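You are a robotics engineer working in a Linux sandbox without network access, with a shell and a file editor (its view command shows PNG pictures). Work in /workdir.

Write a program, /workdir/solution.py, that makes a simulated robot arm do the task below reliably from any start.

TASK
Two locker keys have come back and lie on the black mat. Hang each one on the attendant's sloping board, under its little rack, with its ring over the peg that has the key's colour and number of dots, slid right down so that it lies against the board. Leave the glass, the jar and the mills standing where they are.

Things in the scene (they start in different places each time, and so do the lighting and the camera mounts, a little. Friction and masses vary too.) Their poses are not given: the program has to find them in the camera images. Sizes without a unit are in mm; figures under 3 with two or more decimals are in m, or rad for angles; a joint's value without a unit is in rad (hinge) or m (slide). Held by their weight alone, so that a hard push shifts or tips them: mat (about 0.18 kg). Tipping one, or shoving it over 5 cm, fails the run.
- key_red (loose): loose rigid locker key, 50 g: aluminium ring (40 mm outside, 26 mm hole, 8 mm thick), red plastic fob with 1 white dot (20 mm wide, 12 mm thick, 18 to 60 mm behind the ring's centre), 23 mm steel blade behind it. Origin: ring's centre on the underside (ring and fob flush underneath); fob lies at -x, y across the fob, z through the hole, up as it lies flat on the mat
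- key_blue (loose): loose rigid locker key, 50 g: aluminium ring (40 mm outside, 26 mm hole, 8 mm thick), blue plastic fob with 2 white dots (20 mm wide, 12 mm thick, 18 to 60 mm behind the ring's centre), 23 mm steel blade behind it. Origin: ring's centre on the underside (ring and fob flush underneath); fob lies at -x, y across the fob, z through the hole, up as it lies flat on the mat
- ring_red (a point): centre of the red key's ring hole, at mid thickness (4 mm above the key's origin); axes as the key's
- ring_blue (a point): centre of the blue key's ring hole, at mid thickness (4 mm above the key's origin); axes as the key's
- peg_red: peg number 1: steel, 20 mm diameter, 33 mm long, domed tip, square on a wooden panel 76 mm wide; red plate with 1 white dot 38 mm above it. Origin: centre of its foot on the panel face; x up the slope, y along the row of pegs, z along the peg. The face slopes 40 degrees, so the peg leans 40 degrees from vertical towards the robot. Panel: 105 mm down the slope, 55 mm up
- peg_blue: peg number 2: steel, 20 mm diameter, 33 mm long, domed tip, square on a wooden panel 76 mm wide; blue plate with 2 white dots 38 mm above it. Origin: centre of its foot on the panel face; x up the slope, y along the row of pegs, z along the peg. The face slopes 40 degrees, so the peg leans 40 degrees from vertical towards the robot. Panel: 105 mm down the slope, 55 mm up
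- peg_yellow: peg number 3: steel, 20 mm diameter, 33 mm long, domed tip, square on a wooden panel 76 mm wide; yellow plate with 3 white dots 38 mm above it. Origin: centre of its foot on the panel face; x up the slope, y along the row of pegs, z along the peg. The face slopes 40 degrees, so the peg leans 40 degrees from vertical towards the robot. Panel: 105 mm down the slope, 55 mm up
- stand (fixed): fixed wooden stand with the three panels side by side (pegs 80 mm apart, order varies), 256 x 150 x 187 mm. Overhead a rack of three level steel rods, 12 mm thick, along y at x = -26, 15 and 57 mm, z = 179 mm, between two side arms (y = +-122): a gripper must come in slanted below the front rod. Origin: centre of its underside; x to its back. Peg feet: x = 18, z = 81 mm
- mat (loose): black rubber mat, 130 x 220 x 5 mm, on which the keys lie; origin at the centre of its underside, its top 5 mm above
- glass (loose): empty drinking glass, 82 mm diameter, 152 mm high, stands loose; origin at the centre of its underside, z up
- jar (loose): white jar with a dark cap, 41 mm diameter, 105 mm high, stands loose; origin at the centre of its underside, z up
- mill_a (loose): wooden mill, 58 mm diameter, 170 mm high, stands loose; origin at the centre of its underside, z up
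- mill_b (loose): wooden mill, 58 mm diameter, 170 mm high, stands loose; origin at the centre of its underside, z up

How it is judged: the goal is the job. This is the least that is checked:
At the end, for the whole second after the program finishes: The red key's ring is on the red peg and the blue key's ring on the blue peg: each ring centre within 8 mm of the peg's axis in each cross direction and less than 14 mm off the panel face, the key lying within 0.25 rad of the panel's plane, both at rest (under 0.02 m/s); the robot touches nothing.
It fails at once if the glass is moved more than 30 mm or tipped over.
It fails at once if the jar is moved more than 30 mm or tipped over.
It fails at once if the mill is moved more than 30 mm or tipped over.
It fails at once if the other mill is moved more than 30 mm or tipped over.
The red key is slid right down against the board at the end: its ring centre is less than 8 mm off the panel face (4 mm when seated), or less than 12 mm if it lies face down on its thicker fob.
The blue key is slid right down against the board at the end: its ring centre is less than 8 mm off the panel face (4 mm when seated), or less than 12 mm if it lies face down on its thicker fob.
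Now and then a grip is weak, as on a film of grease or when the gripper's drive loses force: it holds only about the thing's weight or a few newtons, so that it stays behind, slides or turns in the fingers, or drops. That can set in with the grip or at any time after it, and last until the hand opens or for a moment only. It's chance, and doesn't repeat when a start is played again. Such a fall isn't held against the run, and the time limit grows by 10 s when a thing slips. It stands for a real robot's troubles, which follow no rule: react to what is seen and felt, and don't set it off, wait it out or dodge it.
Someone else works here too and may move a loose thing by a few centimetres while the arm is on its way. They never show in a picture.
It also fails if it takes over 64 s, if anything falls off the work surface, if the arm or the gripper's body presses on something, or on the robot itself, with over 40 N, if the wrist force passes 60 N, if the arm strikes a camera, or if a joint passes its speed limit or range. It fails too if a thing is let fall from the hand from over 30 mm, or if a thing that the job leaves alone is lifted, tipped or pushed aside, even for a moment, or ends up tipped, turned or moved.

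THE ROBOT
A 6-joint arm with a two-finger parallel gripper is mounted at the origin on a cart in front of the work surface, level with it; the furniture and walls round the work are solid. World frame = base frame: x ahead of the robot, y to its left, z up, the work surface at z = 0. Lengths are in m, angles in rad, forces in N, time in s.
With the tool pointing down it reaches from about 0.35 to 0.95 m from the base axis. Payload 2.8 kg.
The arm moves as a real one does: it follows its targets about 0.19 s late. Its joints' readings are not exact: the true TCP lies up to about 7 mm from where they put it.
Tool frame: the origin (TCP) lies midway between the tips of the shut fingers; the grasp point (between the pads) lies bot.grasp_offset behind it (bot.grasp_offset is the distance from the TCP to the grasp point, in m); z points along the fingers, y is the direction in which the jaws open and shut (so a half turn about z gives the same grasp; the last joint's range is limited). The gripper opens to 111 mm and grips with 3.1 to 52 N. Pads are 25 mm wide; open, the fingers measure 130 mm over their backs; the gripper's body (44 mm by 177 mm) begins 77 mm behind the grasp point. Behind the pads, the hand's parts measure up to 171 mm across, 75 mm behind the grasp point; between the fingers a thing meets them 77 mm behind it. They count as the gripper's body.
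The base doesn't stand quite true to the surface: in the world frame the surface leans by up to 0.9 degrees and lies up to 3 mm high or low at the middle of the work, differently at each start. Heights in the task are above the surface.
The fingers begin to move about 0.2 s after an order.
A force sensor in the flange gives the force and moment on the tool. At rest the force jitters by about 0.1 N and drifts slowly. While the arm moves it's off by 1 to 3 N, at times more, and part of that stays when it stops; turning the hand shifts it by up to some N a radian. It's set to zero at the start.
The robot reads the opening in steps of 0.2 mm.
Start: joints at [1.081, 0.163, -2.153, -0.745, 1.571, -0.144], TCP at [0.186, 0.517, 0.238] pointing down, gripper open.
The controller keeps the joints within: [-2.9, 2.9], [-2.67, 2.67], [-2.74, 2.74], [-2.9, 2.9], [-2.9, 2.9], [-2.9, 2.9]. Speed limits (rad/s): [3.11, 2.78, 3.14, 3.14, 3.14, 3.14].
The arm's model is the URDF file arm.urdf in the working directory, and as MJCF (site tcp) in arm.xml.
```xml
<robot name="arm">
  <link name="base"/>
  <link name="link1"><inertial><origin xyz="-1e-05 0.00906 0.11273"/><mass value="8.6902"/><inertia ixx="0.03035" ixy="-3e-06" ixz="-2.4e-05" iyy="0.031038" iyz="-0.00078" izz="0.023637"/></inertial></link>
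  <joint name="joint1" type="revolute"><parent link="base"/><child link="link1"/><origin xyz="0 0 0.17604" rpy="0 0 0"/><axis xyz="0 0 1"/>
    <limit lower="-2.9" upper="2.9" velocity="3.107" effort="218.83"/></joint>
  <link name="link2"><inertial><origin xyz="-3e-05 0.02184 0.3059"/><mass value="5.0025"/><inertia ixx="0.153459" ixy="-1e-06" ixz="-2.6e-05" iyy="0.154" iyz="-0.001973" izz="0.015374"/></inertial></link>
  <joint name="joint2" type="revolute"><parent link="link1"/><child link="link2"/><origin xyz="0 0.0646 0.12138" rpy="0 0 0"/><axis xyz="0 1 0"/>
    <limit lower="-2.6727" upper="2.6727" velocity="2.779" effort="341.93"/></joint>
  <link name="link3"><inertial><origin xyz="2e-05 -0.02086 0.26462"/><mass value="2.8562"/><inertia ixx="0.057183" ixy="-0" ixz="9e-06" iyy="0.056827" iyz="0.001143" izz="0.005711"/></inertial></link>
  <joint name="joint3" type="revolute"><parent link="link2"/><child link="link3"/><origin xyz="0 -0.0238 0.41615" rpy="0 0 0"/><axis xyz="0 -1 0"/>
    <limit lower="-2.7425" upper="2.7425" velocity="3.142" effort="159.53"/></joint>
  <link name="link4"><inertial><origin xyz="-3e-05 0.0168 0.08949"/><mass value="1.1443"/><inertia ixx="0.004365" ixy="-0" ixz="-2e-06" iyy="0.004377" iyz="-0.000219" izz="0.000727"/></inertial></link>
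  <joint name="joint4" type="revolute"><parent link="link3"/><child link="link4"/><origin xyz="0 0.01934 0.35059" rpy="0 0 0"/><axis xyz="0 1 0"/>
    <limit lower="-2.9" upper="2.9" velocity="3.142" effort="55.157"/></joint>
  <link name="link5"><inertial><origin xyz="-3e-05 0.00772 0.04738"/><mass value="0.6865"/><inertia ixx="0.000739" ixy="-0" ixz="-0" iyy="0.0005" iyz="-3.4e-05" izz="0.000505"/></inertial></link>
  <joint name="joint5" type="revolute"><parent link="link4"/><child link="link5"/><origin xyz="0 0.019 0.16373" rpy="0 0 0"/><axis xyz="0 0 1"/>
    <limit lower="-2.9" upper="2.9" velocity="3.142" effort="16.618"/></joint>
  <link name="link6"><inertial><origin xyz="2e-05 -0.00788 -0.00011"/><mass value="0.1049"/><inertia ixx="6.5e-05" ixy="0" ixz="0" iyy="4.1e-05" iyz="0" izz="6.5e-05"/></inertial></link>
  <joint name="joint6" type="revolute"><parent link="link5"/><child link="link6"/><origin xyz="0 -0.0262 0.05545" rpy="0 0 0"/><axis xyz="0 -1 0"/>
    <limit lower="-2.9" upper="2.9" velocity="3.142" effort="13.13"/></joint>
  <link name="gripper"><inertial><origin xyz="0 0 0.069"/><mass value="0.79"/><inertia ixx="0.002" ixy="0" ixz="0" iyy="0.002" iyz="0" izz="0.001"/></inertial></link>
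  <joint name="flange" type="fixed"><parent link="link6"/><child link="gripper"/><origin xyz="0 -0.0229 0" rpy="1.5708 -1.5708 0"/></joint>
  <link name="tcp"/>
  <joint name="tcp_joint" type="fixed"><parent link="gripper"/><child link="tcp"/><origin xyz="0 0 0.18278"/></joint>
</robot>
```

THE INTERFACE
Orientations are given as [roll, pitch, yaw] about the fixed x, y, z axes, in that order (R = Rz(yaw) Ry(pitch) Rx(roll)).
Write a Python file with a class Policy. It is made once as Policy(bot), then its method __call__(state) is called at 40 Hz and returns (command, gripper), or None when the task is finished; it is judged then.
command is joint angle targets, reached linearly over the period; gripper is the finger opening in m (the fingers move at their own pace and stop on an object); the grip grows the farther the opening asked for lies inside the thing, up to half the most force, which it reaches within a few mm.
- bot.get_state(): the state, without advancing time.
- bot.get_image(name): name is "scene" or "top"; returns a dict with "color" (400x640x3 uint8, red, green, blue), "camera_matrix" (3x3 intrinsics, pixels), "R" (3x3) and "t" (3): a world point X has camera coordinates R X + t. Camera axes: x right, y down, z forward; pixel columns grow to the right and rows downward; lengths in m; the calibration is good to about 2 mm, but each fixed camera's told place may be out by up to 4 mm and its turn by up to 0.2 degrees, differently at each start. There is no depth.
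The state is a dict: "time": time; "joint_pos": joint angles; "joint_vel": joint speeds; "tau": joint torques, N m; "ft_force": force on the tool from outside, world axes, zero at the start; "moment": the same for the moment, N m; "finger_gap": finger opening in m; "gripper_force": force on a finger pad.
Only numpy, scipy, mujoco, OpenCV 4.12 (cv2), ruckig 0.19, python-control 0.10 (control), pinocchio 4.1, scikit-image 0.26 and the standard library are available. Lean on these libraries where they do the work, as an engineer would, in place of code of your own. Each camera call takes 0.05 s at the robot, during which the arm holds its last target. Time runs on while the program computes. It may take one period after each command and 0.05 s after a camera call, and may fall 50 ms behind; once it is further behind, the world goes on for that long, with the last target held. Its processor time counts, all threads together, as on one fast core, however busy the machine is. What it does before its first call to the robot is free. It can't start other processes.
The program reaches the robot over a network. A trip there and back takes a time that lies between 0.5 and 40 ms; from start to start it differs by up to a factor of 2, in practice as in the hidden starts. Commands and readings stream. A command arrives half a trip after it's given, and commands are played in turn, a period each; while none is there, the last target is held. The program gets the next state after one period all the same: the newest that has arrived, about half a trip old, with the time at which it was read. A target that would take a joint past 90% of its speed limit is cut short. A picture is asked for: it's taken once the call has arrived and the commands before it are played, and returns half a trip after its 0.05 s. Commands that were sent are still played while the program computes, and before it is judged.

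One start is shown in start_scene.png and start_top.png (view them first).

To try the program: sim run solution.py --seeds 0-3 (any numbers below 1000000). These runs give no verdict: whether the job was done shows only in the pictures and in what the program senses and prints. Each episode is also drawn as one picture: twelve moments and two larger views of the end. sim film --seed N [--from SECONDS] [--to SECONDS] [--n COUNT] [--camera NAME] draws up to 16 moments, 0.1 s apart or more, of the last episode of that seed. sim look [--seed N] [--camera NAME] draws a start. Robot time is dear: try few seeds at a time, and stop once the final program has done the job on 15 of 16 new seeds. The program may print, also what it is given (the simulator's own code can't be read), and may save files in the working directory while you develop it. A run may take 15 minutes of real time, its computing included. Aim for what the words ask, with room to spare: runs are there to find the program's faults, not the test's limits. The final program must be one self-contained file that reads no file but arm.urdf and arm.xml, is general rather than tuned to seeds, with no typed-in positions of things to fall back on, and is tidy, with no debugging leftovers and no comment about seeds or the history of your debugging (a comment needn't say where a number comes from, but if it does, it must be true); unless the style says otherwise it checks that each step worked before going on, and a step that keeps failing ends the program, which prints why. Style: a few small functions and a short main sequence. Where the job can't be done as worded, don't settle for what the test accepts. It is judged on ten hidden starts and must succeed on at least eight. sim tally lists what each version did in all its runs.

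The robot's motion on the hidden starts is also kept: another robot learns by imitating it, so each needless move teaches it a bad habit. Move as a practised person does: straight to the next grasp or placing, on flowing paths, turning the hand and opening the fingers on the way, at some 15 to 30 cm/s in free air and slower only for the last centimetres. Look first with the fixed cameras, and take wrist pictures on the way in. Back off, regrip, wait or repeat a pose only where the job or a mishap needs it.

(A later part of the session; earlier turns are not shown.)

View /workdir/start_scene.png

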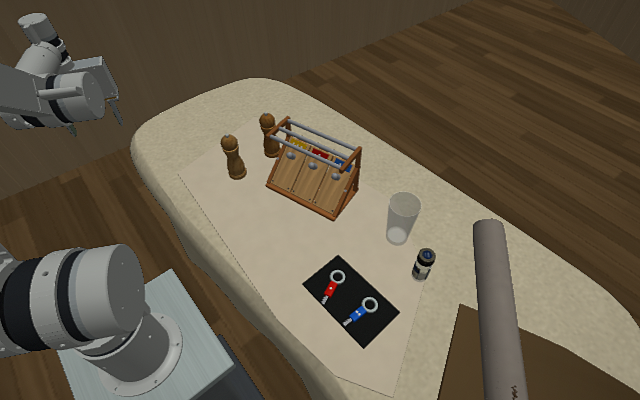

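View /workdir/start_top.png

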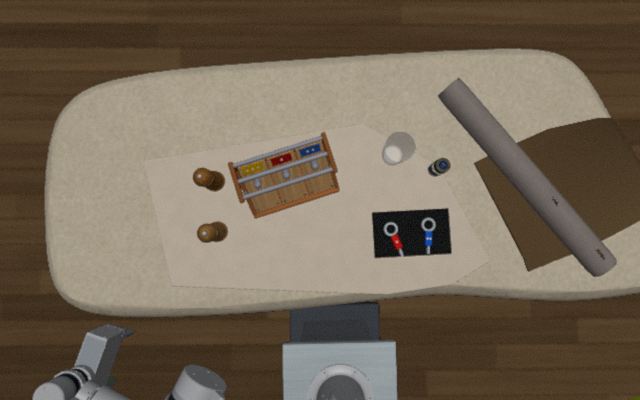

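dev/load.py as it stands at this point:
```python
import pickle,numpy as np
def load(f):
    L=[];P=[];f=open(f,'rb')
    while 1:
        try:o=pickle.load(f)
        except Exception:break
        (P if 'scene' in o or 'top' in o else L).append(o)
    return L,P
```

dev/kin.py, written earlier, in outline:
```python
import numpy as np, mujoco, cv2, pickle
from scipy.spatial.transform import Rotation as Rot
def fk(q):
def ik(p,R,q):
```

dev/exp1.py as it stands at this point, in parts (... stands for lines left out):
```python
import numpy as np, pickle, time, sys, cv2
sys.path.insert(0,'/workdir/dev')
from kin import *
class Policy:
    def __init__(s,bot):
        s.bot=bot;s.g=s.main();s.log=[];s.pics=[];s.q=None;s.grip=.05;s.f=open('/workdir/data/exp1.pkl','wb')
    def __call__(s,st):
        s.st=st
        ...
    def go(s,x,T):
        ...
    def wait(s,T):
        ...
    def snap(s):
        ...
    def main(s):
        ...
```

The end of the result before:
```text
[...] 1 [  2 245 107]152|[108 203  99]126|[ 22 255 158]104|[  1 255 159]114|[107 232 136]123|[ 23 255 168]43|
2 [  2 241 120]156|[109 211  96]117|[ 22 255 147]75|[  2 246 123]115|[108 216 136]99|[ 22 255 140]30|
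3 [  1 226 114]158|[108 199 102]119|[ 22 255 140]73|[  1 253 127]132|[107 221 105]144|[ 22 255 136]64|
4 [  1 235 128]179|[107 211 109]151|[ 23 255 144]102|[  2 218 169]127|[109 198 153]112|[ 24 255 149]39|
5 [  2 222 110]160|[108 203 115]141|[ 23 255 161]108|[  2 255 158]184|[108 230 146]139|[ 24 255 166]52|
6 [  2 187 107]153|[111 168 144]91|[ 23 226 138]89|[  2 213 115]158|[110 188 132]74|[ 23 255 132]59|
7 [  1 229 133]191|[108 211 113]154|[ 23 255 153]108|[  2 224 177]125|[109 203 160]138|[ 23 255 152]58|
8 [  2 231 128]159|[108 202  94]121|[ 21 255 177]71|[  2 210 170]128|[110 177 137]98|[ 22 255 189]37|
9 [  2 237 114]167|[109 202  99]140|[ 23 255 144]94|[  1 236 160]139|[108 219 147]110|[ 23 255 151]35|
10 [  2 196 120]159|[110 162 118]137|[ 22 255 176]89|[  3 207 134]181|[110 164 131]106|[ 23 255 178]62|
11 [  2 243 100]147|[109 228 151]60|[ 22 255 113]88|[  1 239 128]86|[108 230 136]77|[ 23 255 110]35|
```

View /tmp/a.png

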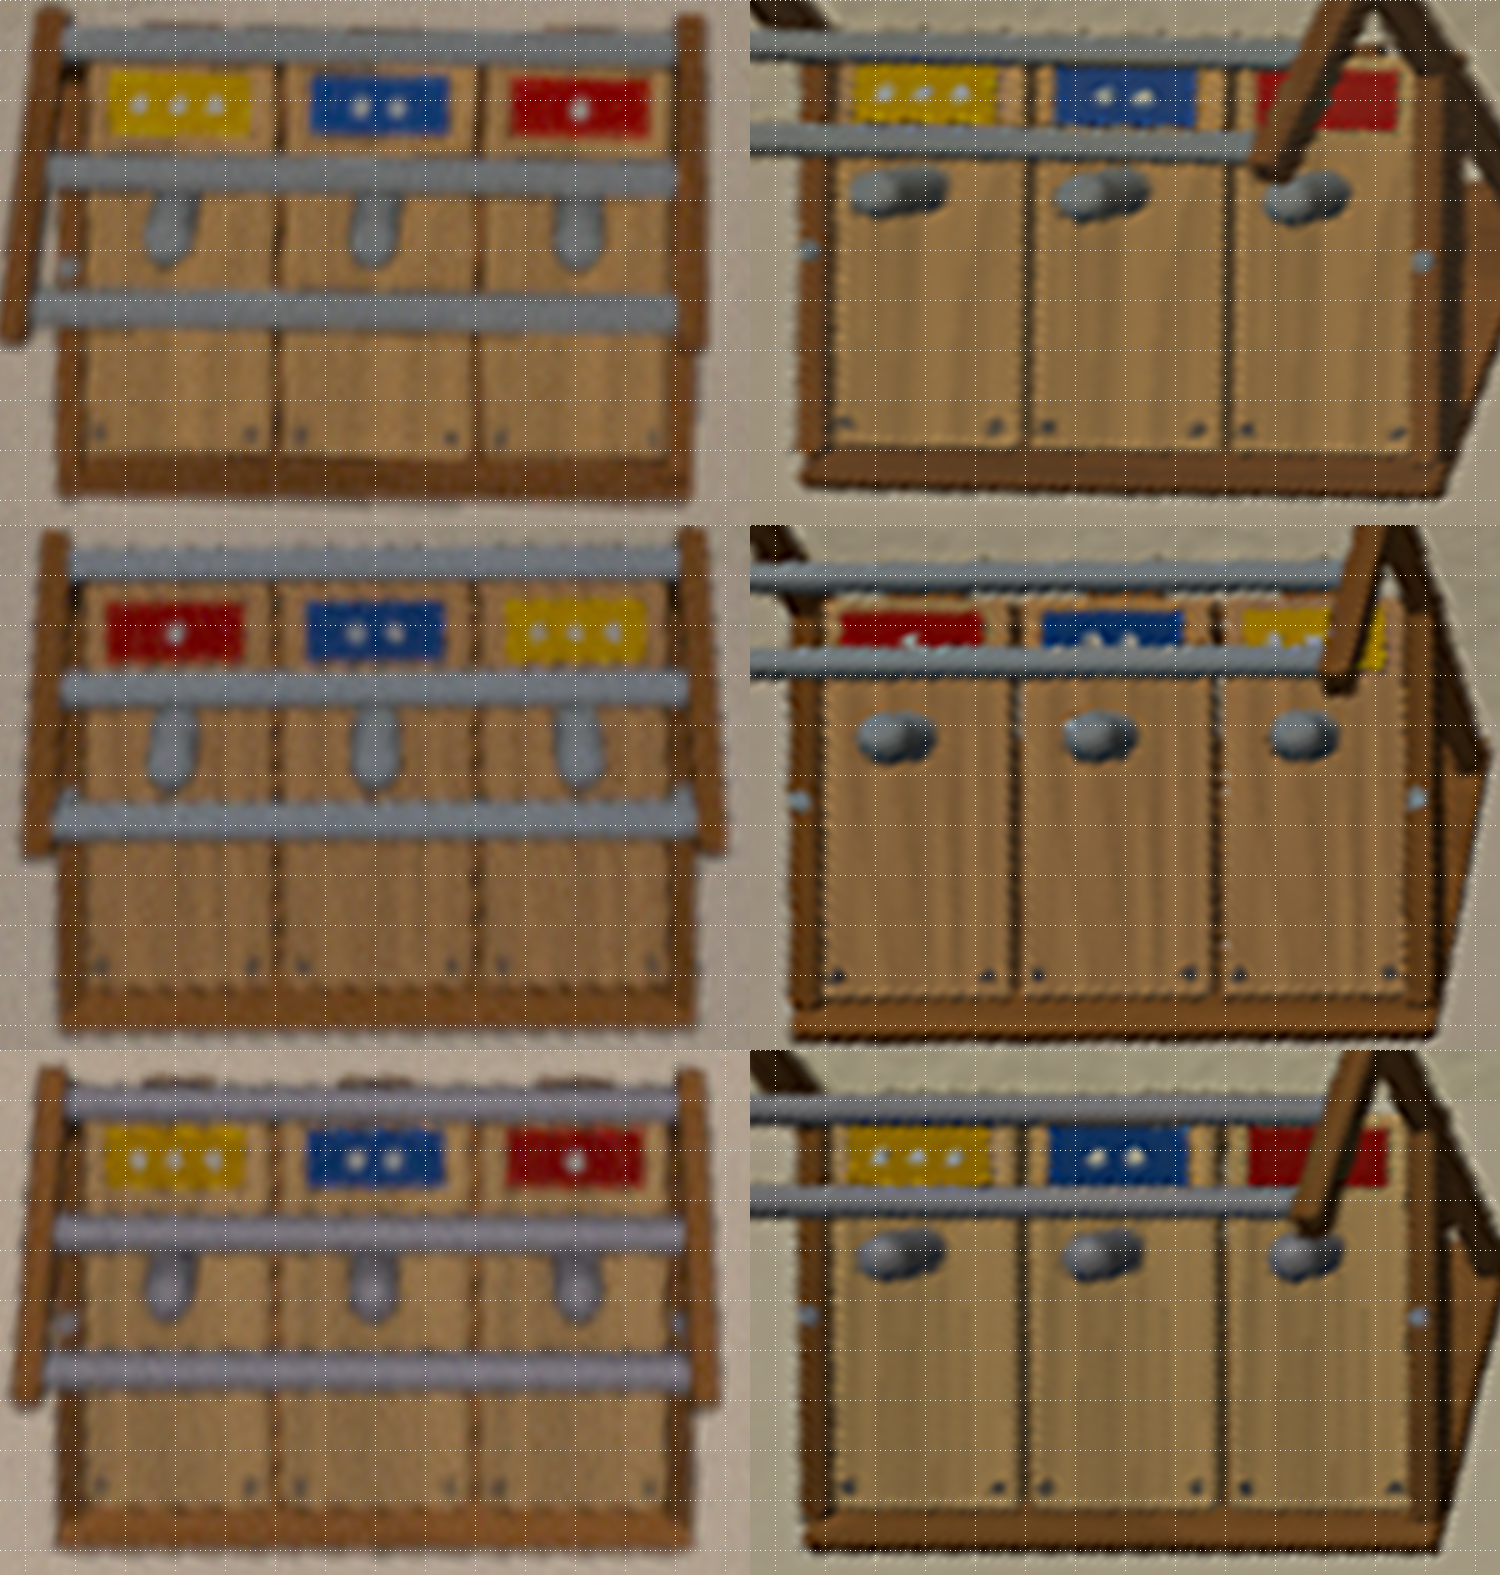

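```bash
cd /workdir; cat > solution.py <<'E'
"""Hang the red and the blue locker key on their pegs.

A pose is [x, y, z, roll, pitch, yaw]. Key, peg and hand frames share one convention: x points
from the fob to the ring (up the slope), z out of the key's face (along the peg, up the fingers).
"""
import itertools
import os

import cv2
import mujoco
import numpy as np
from ruckig import InputParameter, Ruckig, Trajectory
from scipy.optimize import least_squares
from scipy.spatial.transform import Rotation
from scipy.special import expit

DT = 0.025
FAST, NEAR, CREEP = 0.28, 0.05, 0.008  # m/s: free air, last centimetres, feeling for contact
SLOPE = np.radians(40)
PEG_PITCH = 0.08
GRIP = 0.039        # the fob's middle lies this far behind the ring's centre
SEATED = 0.004      # height of the ring's centre over whatever the key lies on
TIP_GAP = 0.003     # the fingertips stay this far off the surface while they shut
JOINT4_STOP = -2.8  # slanting the hand folds joint 4 towards its limit
ATTEMPTS = 4
HUES = {"red": (1, 6, 130), "blue": (109, 10, 110), "yellow": (24, 5, 185)}  # hue, width, saturation


class Mishap(Exception):
    """A step did not work."""


# ---------------------------------------------------------------- geometry

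def rotation(pose):
    return Rotation.from_euler("xyz", pose[3:]).as_matrix()


def place(pose, points):
    """World coordinates of points given in the pose's frame."""
    return np.asarray(points) @ rotation(pose).T + pose[:3]


def relative(pose, point):
    """A world point in the pose's frame."""
    return (point - pose[:3]) @ rotation(pose)


def shifted(pose, x=0.0, y=0.0, z=0.0):
    return np.r_[place(pose, [x, y, z]), pose[3:]]


def box(xs, ys, zs):
    return np.array(list(itertools.product(xs, ys, zs)), float)


def circle(radius, z=0.0, count=16):
    a = np.arange(count) * 2 * np.pi / count
    return np.c_[radius * np.cos(a), radius * np.sin(a), np.full(count, z)]


# Convex solids, as their corners. The stand's frame is at the middle peg's foot, and level.
BOARD = np.array([0, 0, 0, 0, -SLOPE, 0])
PEG_HEIGHT = 0.081
ROW = (-PEG_PITCH, 0, PEG_PITCH)
PEG = np.vstack([circle(r, z) for r, z in ((.01, 0), (.01, .023), (.0087, .028), (.005, .0317))])
PEGS = [place(BOARD, PEG + [0, y, 0]) for y in ROW]
PLATES = [place(BOARD, box((.026, .05), (y - .028, y + .028), (.001,))) for y in ROW]
RODS = [np.vstack([circle(.006, y)[:, [0, 2, 1]] for y in (-.116, .116)]) + [x, 0, .098]
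        for x in (-.044, -.003, .039)]
SIDE_ARMS = [box((-.054, .049), (y - .006, y + .006), (.09, .106)) for y in (-.122, .122)]
FACE = place(BOARD, box((-.06, .05), (-.112, .112), (0,)))
RING = circle(.0165, count=24)
FOB = box((-.06, -.018), (-.01, .01), (-.004, .008))
KEY = np.vstack([circle(.02), FOB])


def hand_solids(pose, gap):
    fingers = [box((-.012, .012), (s * gap / 2, s * (gap / 2 + .01)), (0, .088)) for s in (-1, 1)]
    body = box((-.024, .024), (-.09, .09), (.085, .16))
    wrist = np.vstack([circle(.036, .16), circle(.036, .27)])
    return [place(pose, solid) for solid in fingers + [body, wrist]]


# ---------------------------------------------------------------- vision

class View:
    """One picture, with its camera moved by a correction."""

    # Brightness counts for less than colour, because shading changes it.
    CHANNELS = np.array([[.2, .2, .2], [.7, -.7, 0], [.4, .4, -.8]]).T

    def __init__(self, image, correction=np.zeros(3)):
        self.rgb, self.K, self.R = image["color"], image["camera_matrix"], image["R"]
        self.origin = correction - self.R.T @ image["t"]
        self.clear = np.ones(self.rgb.shape[:2], bool)
        self.background = np.zeros_like(self.rgb)

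    def project(self, points):
        p = (points - self.origin) @ (self.K @ self.R).T
        return p[..., :2] / p[..., 2:]

    def scale(self, point):
        """Pixels per metre at a point."""
        return self.K[0, 0] / (self.R[2] @ (point - self.origin))

    def at_height(self, pixel, z):
        ray = self.R.T @ np.linalg.solve(self.K, np.r_[pixel, 1])
        return self.origin + np.multiply.outer((z - self.origin[2]) / ray[2], ray)

    def mask(self, solids, grow):
        mask = np.zeros(self.clear.shape, np.uint8)
        for solid in solids:
            hull = cv2.convexHull(np.round(16 * self.project(solid)).astype(np.int32))
            cv2.fillConvexPoly(mask, hull, 1, shift=4)
            cv2.polylines(mask, [hull], True, 1, 2 * grow, shift=4)
        return mask > 0

    def ignore(self, solids):
        """Leave out what these solids cover, and estimate what lies behind small things."""
        self.clear = ~self.mask(solids, 1)
        rows, cols = np.nonzero(~self.clear)
        voided = self.rgb.copy()
        voided[rows, cols] = 255 * ((rows + cols) % 2)[:, None]  # a chequer leaves medians alone
        self.background = cv2.medianBlur(voided, 25)

    def blobs(self, colour, least):
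        """Centres of the patches of a colour, largest first."""
        hue, width, saturation = HUES[colour]
        h, s, v = cv2.split(cv2.cvtColor(self.rgb, cv2.COLOR_RGB2HSV).astype(np.int16))
        hit = (abs((h - hue + 90) % 180 - 90) < width) & (s > saturation) & (v > 55) & self.clear
        _, _, stats, centres = cv2.connectedComponentsWithStats(hit.astype(np.uint8))
        areas = stats[1:, cv2.CC_STAT_AREA]
        return [centres[1 + i] for i in np.argsort(-areas) if areas[i] >= least]

    def depth_inside(self, solid, pixels):
        """How many pixels each of these lies inside a convex solid's outline."""
        corners = self.project(solid)
        corners = corners[cv2.convexHull(corners.astype(np.float32), returnPoints=False)[:, 0]]
        edges = np.roll(corners, -1, axis=0) - corners
        normals = edges[:, ::-1] * [-1, 1] / np.hypot(*edges.T)[:, None]
        return (normals @ pixels.T - (normals * corners).sum(1)[:, None]).min(0)


def draw_stand(view, pose, pixels, blur):
    """The share of each pixel that each differently coloured part takes."""
    def cover(solids):
        return expit(np.max([view.depth_inside(place(pose, s), pixels) for s in solids], 0) / blur)
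    arms = cover(SIDE_ARMS)
    steel = cover(PEGS + RODS) * (1 - arms)
    return np.column_stack([arms, steel] + [cover([p]) * (1 - arms - steel) for p in PLATES])


def draw_key(view, pose, pixels, blur):
    fob = expit(view.depth_inside(place(pose, FOB), pixels) / blur)
    inside = view.depth_inside(place(pose, RING), pixels)
    half = .0037 * view.scale(pose[:3])
    ring = expit((inside + half) / blur) - expit((inside - half) / blur)
    return np.c_[ring * (1 - fob), fob]


def patch(view, solid, grow):
    """The usable pixels round a solid, their colours and their background's."""
    rows, cols = np.nonzero(view.mask([solid], grow) & view.clear)
    return (np.c_[cols, rows], view.rgb[rows, cols] @ View.CHANNELS,
            view.background[rows, cols] @ View.CHANNELS)


def mismatch(view, draw, pose, blur, pixels, colours, background):
    """Picture less drawing, with each part painted in the colour that suits best."""
    parts = draw(view, pose, pixels, blur)
    rest = 1 - parts.sum(1, keepdims=True)
    shares, wanted = np.c_[parts, rest], colours - rest * background
    paint = np.linalg.solve(shares.T @ shares + .01 * np.eye(shares.shape[1]), shares.T @ wanted)
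    return (wanted - shares @ paint).ravel()


def fit(views, draw, extent, guess, spread):
    """Move a drawing onto the pictures, coarse to fine. A spread of 0 holds that coordinate."""
    spread = np.asarray(spread, float)
    free = np.diag(spread)[spread > 0]
    step = np.zeros(len(free))
    for blur, grow, stride in ((1.2, 7, 3), (.45, 3, 1)):
        solid = place(guess + step @ free, extent)
        patches = [[a[::stride] for a in patch(view, solid, grow)] for view in views]

        def residuals(s):
            errors = np.concatenate([mismatch(view, draw, guess + s @ free, blur, *p)
                                     for view, p in zip(views, patches)]) / 12
            return np.r_[errors / (1 + errors ** 2) ** .25, s]
        step = least_squares(residuals, step, method="lm", x_scale=1.0, ftol=1e-3,
                             max_nfev=10 * (len(step) + 1)).x
    return guess + step @ free


def likeness(view, key):
    """How much of what stands out round this pose a key explains: 0 to 1."""
    pixels, colours, background = p = patch(view, place(key, KEY), 2)
    if len(pixels) < 40:
        return 0.0
    contrast = ((colours - background) ** 2).sum() + 200 * len(pixels)
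    return max(0.0, 1 - ((mismatch(view, draw_key, key, .45, *p) ** 2).sum()
                         + 200 * len(pixels)) / contrast)


def find_plates(top):
    """The plates' colours and places from right to left: three colours in an evenly spaced row."""
    height = PEG_HEIGHT + PLATES[1][:, 2].mean()
    seen = [[(c, top.at_height(b, height)) for b in top.blobs(c, 30)[:5]] for c in HUES]
    rows = [sorted(row, key=lambda plate: plate[1][1]) for row in itertools.product(*seen)]
    for row in rows:
        colours, (a, b, c) = zip(*row)
        if abs(np.linalg.norm(c - a) - 2 * PEG_PITCH) + np.linalg.norm(a + c - 2 * b) < .03:
            return colours, np.array([a, b, c])
    raise Mishap("the row of coloured plates is not in sight")


def find_stand(images):
    """The stand's pose, its pegs' by colour, and the shifts that make the cameras agree on it."""
    views = [View(image) for image in images]
    colours, plates = find_plates(views[0])
    along = plates[2] - plates[0]
    guess = np.r_[plates.mean(0), 0, 0, np.arctan2(-along[0], along[1])]
    guess = shifted(guess, *-PLATES[1].mean(0))
    poses = [fit([view], draw_stand, FACE, guess, [.01, .01, 0, 0, 0, .05]) for view in views]
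    if np.linalg.norm(poses[0][:3] - poses[1][:3]) > .025:
        raise Mishap("the cameras disagree about the stand")
    stand = np.mean(poses, 0)
    pegs = {c: shifted(stand, y=y) + BOARD for c, y in zip(colours, ROW)}
    return stand, pegs, [stand[:3] - pose[:3] for pose in poses]
E
cat > dev/vt.py <<'E'
import sys,time,pickle;sys.path.insert(0,'/workdir');sys.path.insert(0,'/workdir/dev')
from solution import *
from load import load
np.set_printoptions(precision=1,suppress=True,linewidth=170)
def crop(v,X,solids,w=40,z=5,h=None):
    h=h or w;c=np.round(v.project(X)).astype(int);o=c-[w,h]
    im=cv2.getRectSubPix(v.rgb,(2*w,2*h),(float(c[0]-.5),float(c[1]-.5)))[...,::-1]
    im=cv2.resize(im,None,fx=z,fy=z,interpolation=cv2.INTER_CUBIC)
    for s in solids:
        p=((v.project(s)-o+.5)*z-.5)*16;cv2.polylines(im,[cv2.convexHull(p.astype(np.int32))],True,(0,255,0),1,cv2.LINE_AA,4)
    return im
def keysol(k): return [place(k,s) for s in (circle(.02,count=24),circle(.013,count=24),FOB)]
if __name__=='__main__':
  ims=[]
  for i in range(12):
    D=pickle.load(open(f'/workdir/data/start{i}.pkl','rb'));I=[D['top'],D['scene']]
    t=time.process_time();st,pegs,cor=find_stand(I);t=time.process_time()-t
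    V=[View(a,c) for a,c in zip(I,cor)]
    ps=[fit([v],draw_stand,FACE,st,[.01,.01,0,0,0,.05]) for v in V]
    p6=fit(V,draw_stand,FACE,st,[.01,.01,.01,.02,.02,.05])
    pk=[fit([v],draw_stand,place(BOARD,box((-.015,.005),(-.1,.1),(0,.03))),st,[.01,.01,0,0,0,0]) for v in V]
    print(i,f'{t:.2f}',st*1e3,cor[0]*1e3,(ps[0]-ps[1])[[0,1,5]]*1e3,(p6-st)*1e3,[(p-st)[:2]*1e3 for p in pk],list(pegs))
    if i in(0,1,6,11):ims.append(np.hstack([crop(v,st[:3],[place(st,s) for s in PEGS+RODS+PLATES+SIDE_ARMS],60,7,32) for v in V]))
  cv2.imwrite('/tmp/a.png',np.vstack(ims))
E
OMP_NUM_THREADS=1 python dev/vt.py
```

View /tmp/a.png

```text
0 0.07 [645.9  80.9  81.    0.    0.  -99.4] [-0.3  1.3  0. ] [0.  0.  2.3] [  0.7   0.3   0.9  16.6 -10.8   4.6] [array([-0.2,  0.2]), array([-0.5,  0.9])] ['yellow', 'red', 'blue']
1 0.07 [634.1 144.3  81.    0.    0.  325. ] [ 1.8 -2.4  0. ] [ 0.  -0.   0.3] [-0.2 -0.1 -0.1  0.2  2.7  0.4] [array([0., 0.]), array([0.1, 0.3])] ['blue', 'yellow', 'red']
2 0.08 [616.9  84.   81.    0.    0.  -61.9] [-2.5  1.   0. ] [0.  0.  4.8] [  1.4   0.3   0.7  13.2 -18.4   1.8] [array([-0.2,  0.4]), array([-0.2,  0.5])] ['blue', 'red', 'yellow']
3 0.09 [600.8  78.7  81.    0.    0.  160.4] [-0.6  0.7  0. ] [-0.   0.   4.8] [  2.4   0.4   0.3  -1.4 -30.4   2.3] [array([-0.3,  0. ]), array([1.1, 0.3])] ['red', 'blue', 'yellow']
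4 0.07 [663.4 102.3  81.    0.    0.  -64.7] [ 0.5 -0.8  0. ] [ 0.   0.  -4.6] [ 0.2 -0.1  0.1 -2.9 -2.4 -2.3] [array([-0. ,  0.1]), array([-0.2,  0.2])] ['blue', 'yellow', 'red']
5 0.07 [654.3 124.5  81.    0.    0.   24.2] [-0.5  0.3  0. ] [ 0.   0.  -3.5] [ 0.5  0.2  0.9 12.8 -8.9  2.1] [array([-0.3,  0.2]), array([-0.4,  0.2])] ['yellow', 'red', 'blue']
6 0.07 [640.   92.2  81.    0.    0.   70.2] [2.9 3.9 0. ] [0.  0.  1.2] [ 0.1  0.2  0.4  6.5 -2.4  1.4] [array([0. , 0.1]), array([-0.6,  0.5])] ['blue', 'red', 'yellow']
7 0.08 [641.2 131.4  81.    0.    0.   -1.3] [2.1 1.1 0. ] [ 0.  -0.   8.2] [  1.6   0.4   0.5  18.3 -21.    6. ] [array([-0.3,  0.2]), array([-0.4,  0.5])] ['red', 'blue', 'yellow']
8 0.07 [622.3 141.   81.    0.    0.  254.2] [ 1.5 -0.4  0. ] [0. 0. 1.] [ 0.3  0.1 -0.  -1.8 -4.  -0.2] [array([-0.1,  0.1]), array([0.2, 0. ])] ['blue', 'red', 'yellow']
9 0.08 [660.9  89.9  81.    0.    0.  251.4] [-3.2  1.   0. ] [-0.   0.  -5.1] [-0.3 -0.1 -0.  -1.6  3.9 -2.2] [array([-0., -0.]), array([-0.1,  0.3])] ['yellow', 'blue', 'red']
10 0.08 [669.1  78.6  81.    0.    0.  -36.6] [1.9 1.5 0. ] [-0.  -0.  -0.4] [-0.   0.2  0.4 10.  -0.5  1.6] [array([-0., -0.]), array([-0.3,  1. ])] ['blue', 'red', 'yellow']
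11 0.08 [600.3  97.1  81.    0.    0.  -90.1] [-0.4 -0.9  0. ] [0.  0.  2.6] [  1.2  -0.1  -0.3  -2.2 -14.5   2.8] [array([-0.1,  0.1]), array([-0. ,  0.3])] ['red', 'yellow', 'blue']
```

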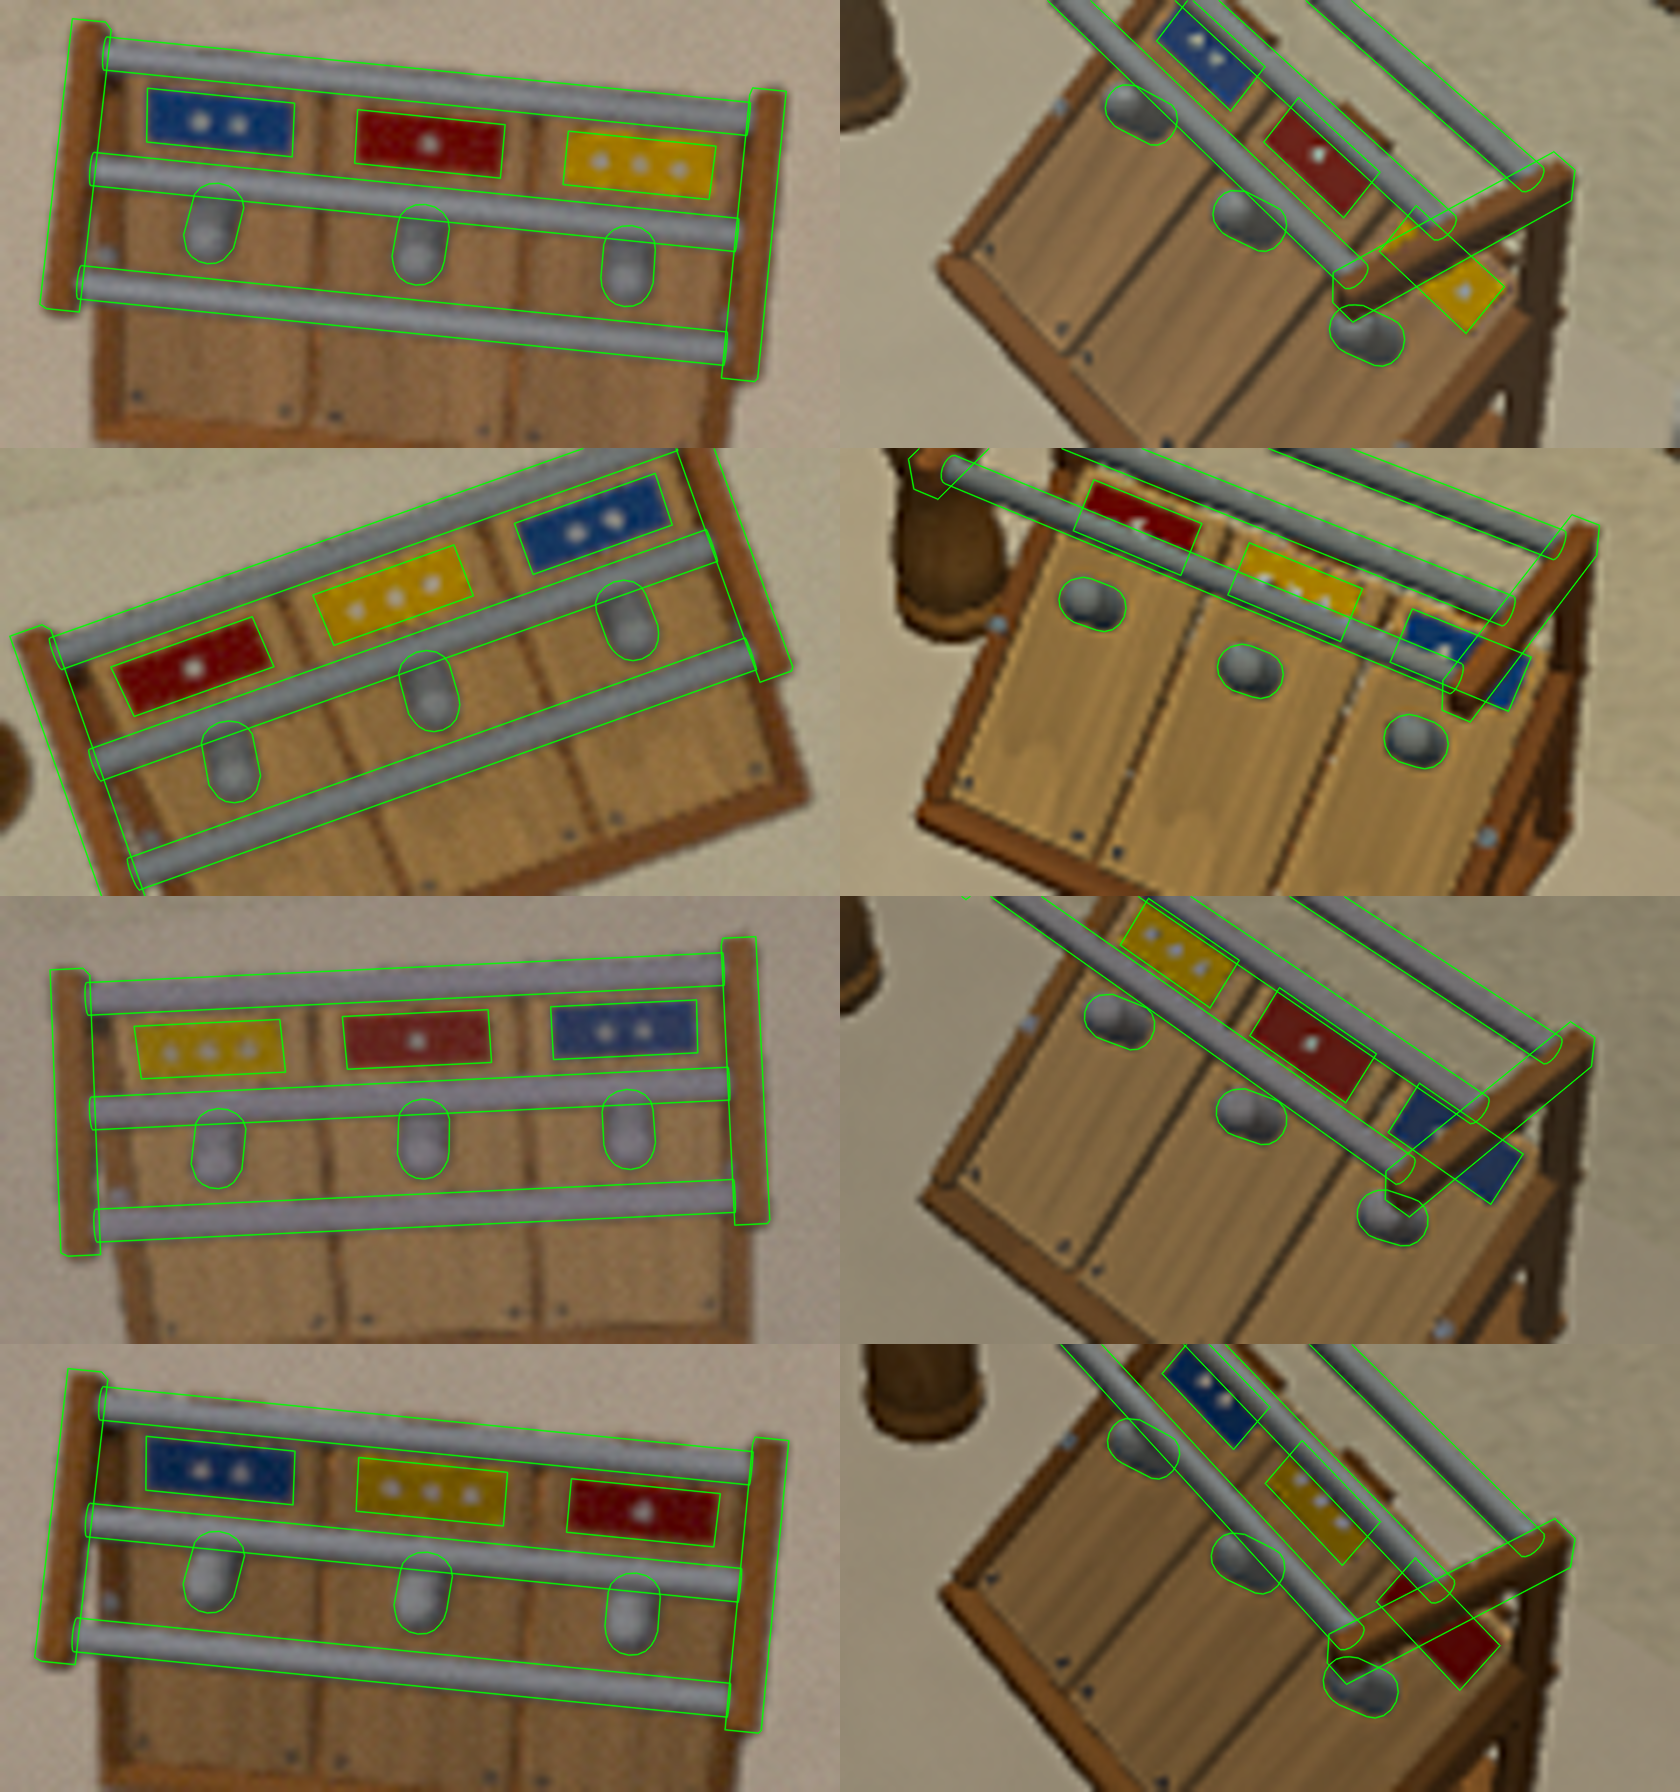

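```bash
cd /workdir; cat >> solution.py <<'E'


def fit_key(views, guess, spread):
    """The key's pose near a guess, or None if no key is to be seen there."""
    key = fit(views, draw_key, KEY, guess, spread)
    return key if likeness(views, key) > LIKE_A_KEY else None


def fob_places(top, scene, colour):
    """Where a fob may be: where both cameras see its colour, else on the table if only one does."""
    heights = np.arange(.01, .12, .002)
    seen = [view.blobs(colour, 15)[:3] for view in (top, scene)]
    for a, b in itertools.product(*seen):
        a, b = top.at_height(a, heights), scene.at_height(b, heights)
        miss = np.linalg.norm(a - b, axis=1)
        if miss.min() < .015:
            yield (a + b)[miss.argmin()] / 2
    for view, blobs in zip((top, scene), seen):
        yield from (view.at_height(blob, heights[0]) for blob in blobs)


def find_key(views, colour, stand):
    """The pose of a key that lies anywhere on the mat, the table or the board."""
    for fob in fob_places(*views, colour):
        raised = fob[2] > .024
        plane = Rotation.from_euler("xyz", (stand + raised * BOARD)[3:])
        turns = plane * Rotation.from_euler("z", np.arange(0, 2 * np.pi, np.pi / 10))
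        guesses = [shifted(np.r_[fob, angles], x=GRIP, z=-.006) for angles in turns.as_euler("xyz")]
        guess = max(guesses, key=lambda g: likeness(views, g))
        key = fit_key(views, guess, [.01, .01, .005, .3 * raised, .3 * raised, .3])
        if key is not None:
            return key
    raise Mishap(f"the {colour} key is not in sight")
E
python - <<'E'
s=open('/workdir/solution.py').read()
a=s.index('def likeness');b=s.index('def find_plates')
s=s[:a]+'''def likeness(views, key):
    """The share of the contrast round this pose that a key lying there explains."""
    total, left = 1.0, 1.0
    for view in views:
        pixels, colours, background = patch(view, place(key, KEY), 2)
        total += ((colours - background) ** 2).sum()
        left += (mismatch(view, draw_key, key, .45, pixels, colours, background) ** 2).sum()
    return 1 - left / total


'''+s[b:]
s=s.replace("ATTEMPTS = 4\n","ATTEMPTS = 4\nLIKE_A_KEY = 0.55\n")
open('/workdir/solution.py','w').write(s)
E
cat > dev/vk.py <<'E'
from vt import *
import kin
ims=[]
for i in range(12):
    D=pickle.load(open(f'/workdir/data/start{i}.pkl','rb'));I=[D['top'],D['scene']]
    st,pegs,cor=find_stand(I);t=time.process_time()
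    V=[View(a,c) for a,c in zip(I,cor)];S=[place(st,s) for s in PEGS+RODS+PLATES+SIDE_ARMS]
    for v in V:v.ignore(S)
    t1=time.process_time()-t
    for c in('red','blue'):
        t=time.process_time();k=find_key(V,c,st);print(i,c,f'{t1:.3f} {time.process_time()-t:.3f}',k*1e3,[round(likeness([v],k),2) for v in V],round(likeness(V,k+[.02,.02,0,0,0,0]),2),round(likeness(V,shifted(k,x=-.078)+[0,0,0,0,0,np.pi]),2))
        if i in(1,3):ims+=[crop(v,place(k,[-.03,0,0]),keysol(k),25,8) for v in V]
L,P=load('/workdir/data/exp1.pkl');st,pegs,cor=find_stand([P[0]['top'],P[0]['scene']]);S=[place(st,s) for s in PEGS+RODS+PLATES+SIDE_ARMS]
for j,p in enumerate(P):
    x,R=kin.fk(p['st']['joint_pos']);h=np.r_[x,Rotation.from_matrix(R@np.diag([1,-1,-1])).as_euler('xyz')]
    V=[View(p[n],c) for n,c in zip(('top','scene'),cor)];H=hand_solids(h,p['st']['finger_gap'])
    for v in V:v.ignore(S+H)
    t=time.process_time()
    if j==0:k=k0=find_key(V,'red',st)
    elif j<6:k=fit(V,draw_key,KEY,k0,[.01,.01,0,0,0,.1])
    elif j<9:k=fit(V,draw_key,KEY,shifted(h,x=GRIP,z=.002),[.01,.01,.01,0,.3,0])
    else:k=fit(V,draw_key,KEY,shifted(pegs['red'],z=.004),[.01,.01,.01,0,.1,.1])
    print(j,f'{time.process_time()-t:.3f}',k*1e3,relative(h,k[:3])*1e3,relative(pegs['red'],k[:3])*1e3,[round(likeness([v],k),2) for v in V])
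    if j in(1,3,6,7,8,9):ims+=[crop(v,place(k,[-.03,0,0]),keysol(k)+H,25,8) for v in V]
cv2.imwrite('/tmp/a.png',np.vstack([np.hstack(ims[i:i+4]) for i in range(0,20,4)]))
E
cd dev; OMP_NUM_THREADS=1 python vk.py
```

View /tmp/a.png

```text
0 red 0.024 0.060 [ 488.3 -290.2    4.7    0.     0.    67.7] [np.float64(0.93), np.float64(0.85)] 0.12 0.69
0 blue 0.024 0.057 [ 492.1 -184.6    6.4    0.     0.   165.8] [np.float64(0.92), np.float64(0.81)] 0.15 0.6
1 red 0.024 0.054 [ 479.5 -180.1   11.8    0.     0.   275.1] [np.float64(0.93), np.float64(0.85)] 0.25 0.76
1 blue 0.024 0.054 [ 476.  -301.2   11.6    0.     0.   619.4] [np.float64(0.77), np.float64(0.78)] 0.25 0.52
2 red 0.024 0.060 [ 504.2 -173.5    8.9    0.     0.  -282.6] [np.float64(0.92), np.float64(0.8)] 0.41 0.66
2 blue 0.024 0.054 [ 446.3 -247.8    8.5    0.     0.  2561.8] [np.float64(0.75), np.float64(0.64)] 0.13 0.8
3 red 0.024 0.053 [ 515.9 -172.8   11.1    0.     0.   452.6] [np.float64(0.9), np.float64(0.81)] 0.18 0.76
3 blue 0.024 0.054 [ 495.6 -278.    11.7    0.     0.  -757.9] [np.float64(0.9), np.float64(0.79)] 0.17 0.64
4 red 0.024 0.060 [ 442.2 -190.7    9.5    0.     0.  3183. ] [np.float64(0.86), np.float64(0.74)] 0.15 0.86
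4 blue 0.024 0.057 [ 513.5 -301.2   10.2    0.     0.  -172.4] [np.float64(0.92), np.float64(0.81)] 0.15 0.7
5 red 0.024 0.055 [ 501.8 -277.8    3.8    0.     0.   267.2] [np.float64(0.89), np.float64(0.84)] 0.11 0.78
5 blue 0.024 0.054 [  421.   -197.      5.5     0.      0.  -2579.7] [np.float64(0.79), np.float64(0.74)] 0.29 0.83
6 red 0.023 0.054 [ 470.1 -156.4    8.3    0.     0.   395.9] [np.float64(0.94), np.float64(0.85)] 0.17 0.74
6 blue 0.023 0.053 [ 484.  -268.     7.     0.     0.  -481.6] [np.float64(0.93), np.float64(0.83)] 0.16 0.74
7 red 0.024 0.053 [ 505.3 -154.8    5.3    0.     0.   -32.8] [np.float64(0.95), np.float64(0.78)] 0.14 0.77
7 blue 0.024 0.056 [ 495.3 -250.8    3.5    0.     0.   -39.2] [np.float64(0.91), np.float64(0.8)] 0.13 0.72
8 red 0.024 0.059 [ 484.4 -172.7   13.5    0.     0.  -598.4] [np.float64(0.87), np.float64(0.75)] 0.34 0.66
8 blue 0.024 0.053 [ 494.3 -282.    13.     0.     0.   247.6] [np.float64(0.91), np.float64(0.85)] 0.19 0.56
9 red 0.023 0.055 [ 511.6 -293.6   13.8    0.     0.   495.1] [np.float64(0.85), np.float64(0.84)] 0.16 0.75
9 blue 0.023 0.053 [ 513.4 -178.9   12.7    0.     0.   553.5] [np.float64(0.91), np.float64(0.82)] 0.29 0.77
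10 red 0.024 0.055 [ 474.7 -254.7    6.6    0.     0.  -176.8] [np.float64(0.93), np.float64(0.86)] 0.11 0.69
10 blue 0.024 0.052 [ 467.2 -138.7    8.1    0.     0.   326.3] [np.float64(0.94), np.float64(0.84)] 0.27 0.66
11 red 0.023 0.053 [ 506.8 -174.7   12.6    0.     0.    67.2] [np.float64(0.92), np.float64(0.83)] 0.21 0.68
11 blue 0.023 0.054 [ 492.8 -278.5   13.6    0.     0.  -582.5] [np.float64(0.9), np.float64(0.81)] 0.12 0.66
0 0.052 [ 505.3 -154.8    5.3    0.     0.   -32.8] [-523.6 -528.  -233.2] [-152.5 -206.4   29.2] [np.float64(0.95), np.float64(0.78)]
1 0.014 [ 504.4 -154.2    5.3    0.     0.   -54.6] [ 54.8  -1.2 -86.7] [-153.2 -205.7   29.8] [np.float64(0.58), np.float64(0.81)]
2 0.018 [ 506.3 -155.3    5.3    0.     0.   -39.3] [ 46.   -2.  -28.5] [-151.7 -206.9   28.5] [np.float64(0.44), np.float64(0.83)]
3 0.018 [ 506.1 -155.4    5.3    0.     0.   -46.7] [ 40.7  -2.2 -13.5] [-151.9 -207.    28.7] [np.float64(0.97), np.float64(0.84)]
4 0.015 [ 506.  -155.4    5.3    0.     0.   -69.7] [40.9 -1.9  0.1] [-151.9 -206.9   28.7] [np.float64(0.97), np.float64(0.83)]
5 0.012 [ 507.1 -155.4    5.3    0.     0.   -77.7] [41.3 -3.  -0. ] [-151.1 -207.    28. ] [np.float64(0.97), np.float64(0.95)]
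6 0.017 [ 580.3   46.3  104.5    0.  -605.7   -0.1] [38.5 -3.6  1.9] [-31.5  -5.2  57.1] [np.float64(0.69), np.float64(0.83)]
7 0.016 [ 610.7   46.8  114.7    0.1 -790.9   -0.1] [38.  -3.2  0.6] [-1.6 -4.6 45.4] [np.float64(0.8), np.float64(0.77)]
8 0.020 [ 621.8   47.6  102.     0.8 -783.6    0.3] [37.7 -3.1  0.1] [-1.3 -3.9 28.5] [np.float64(0.73), np.float64(0.74)]
9 0.025 [ 635.7   50.7   82.6    0.  -811.6  -23.2] [ 66.8   0.7 -55.5] [-3.1 -0.8  4.7] [np.float64(0.83), np.float64(0.7)]
```

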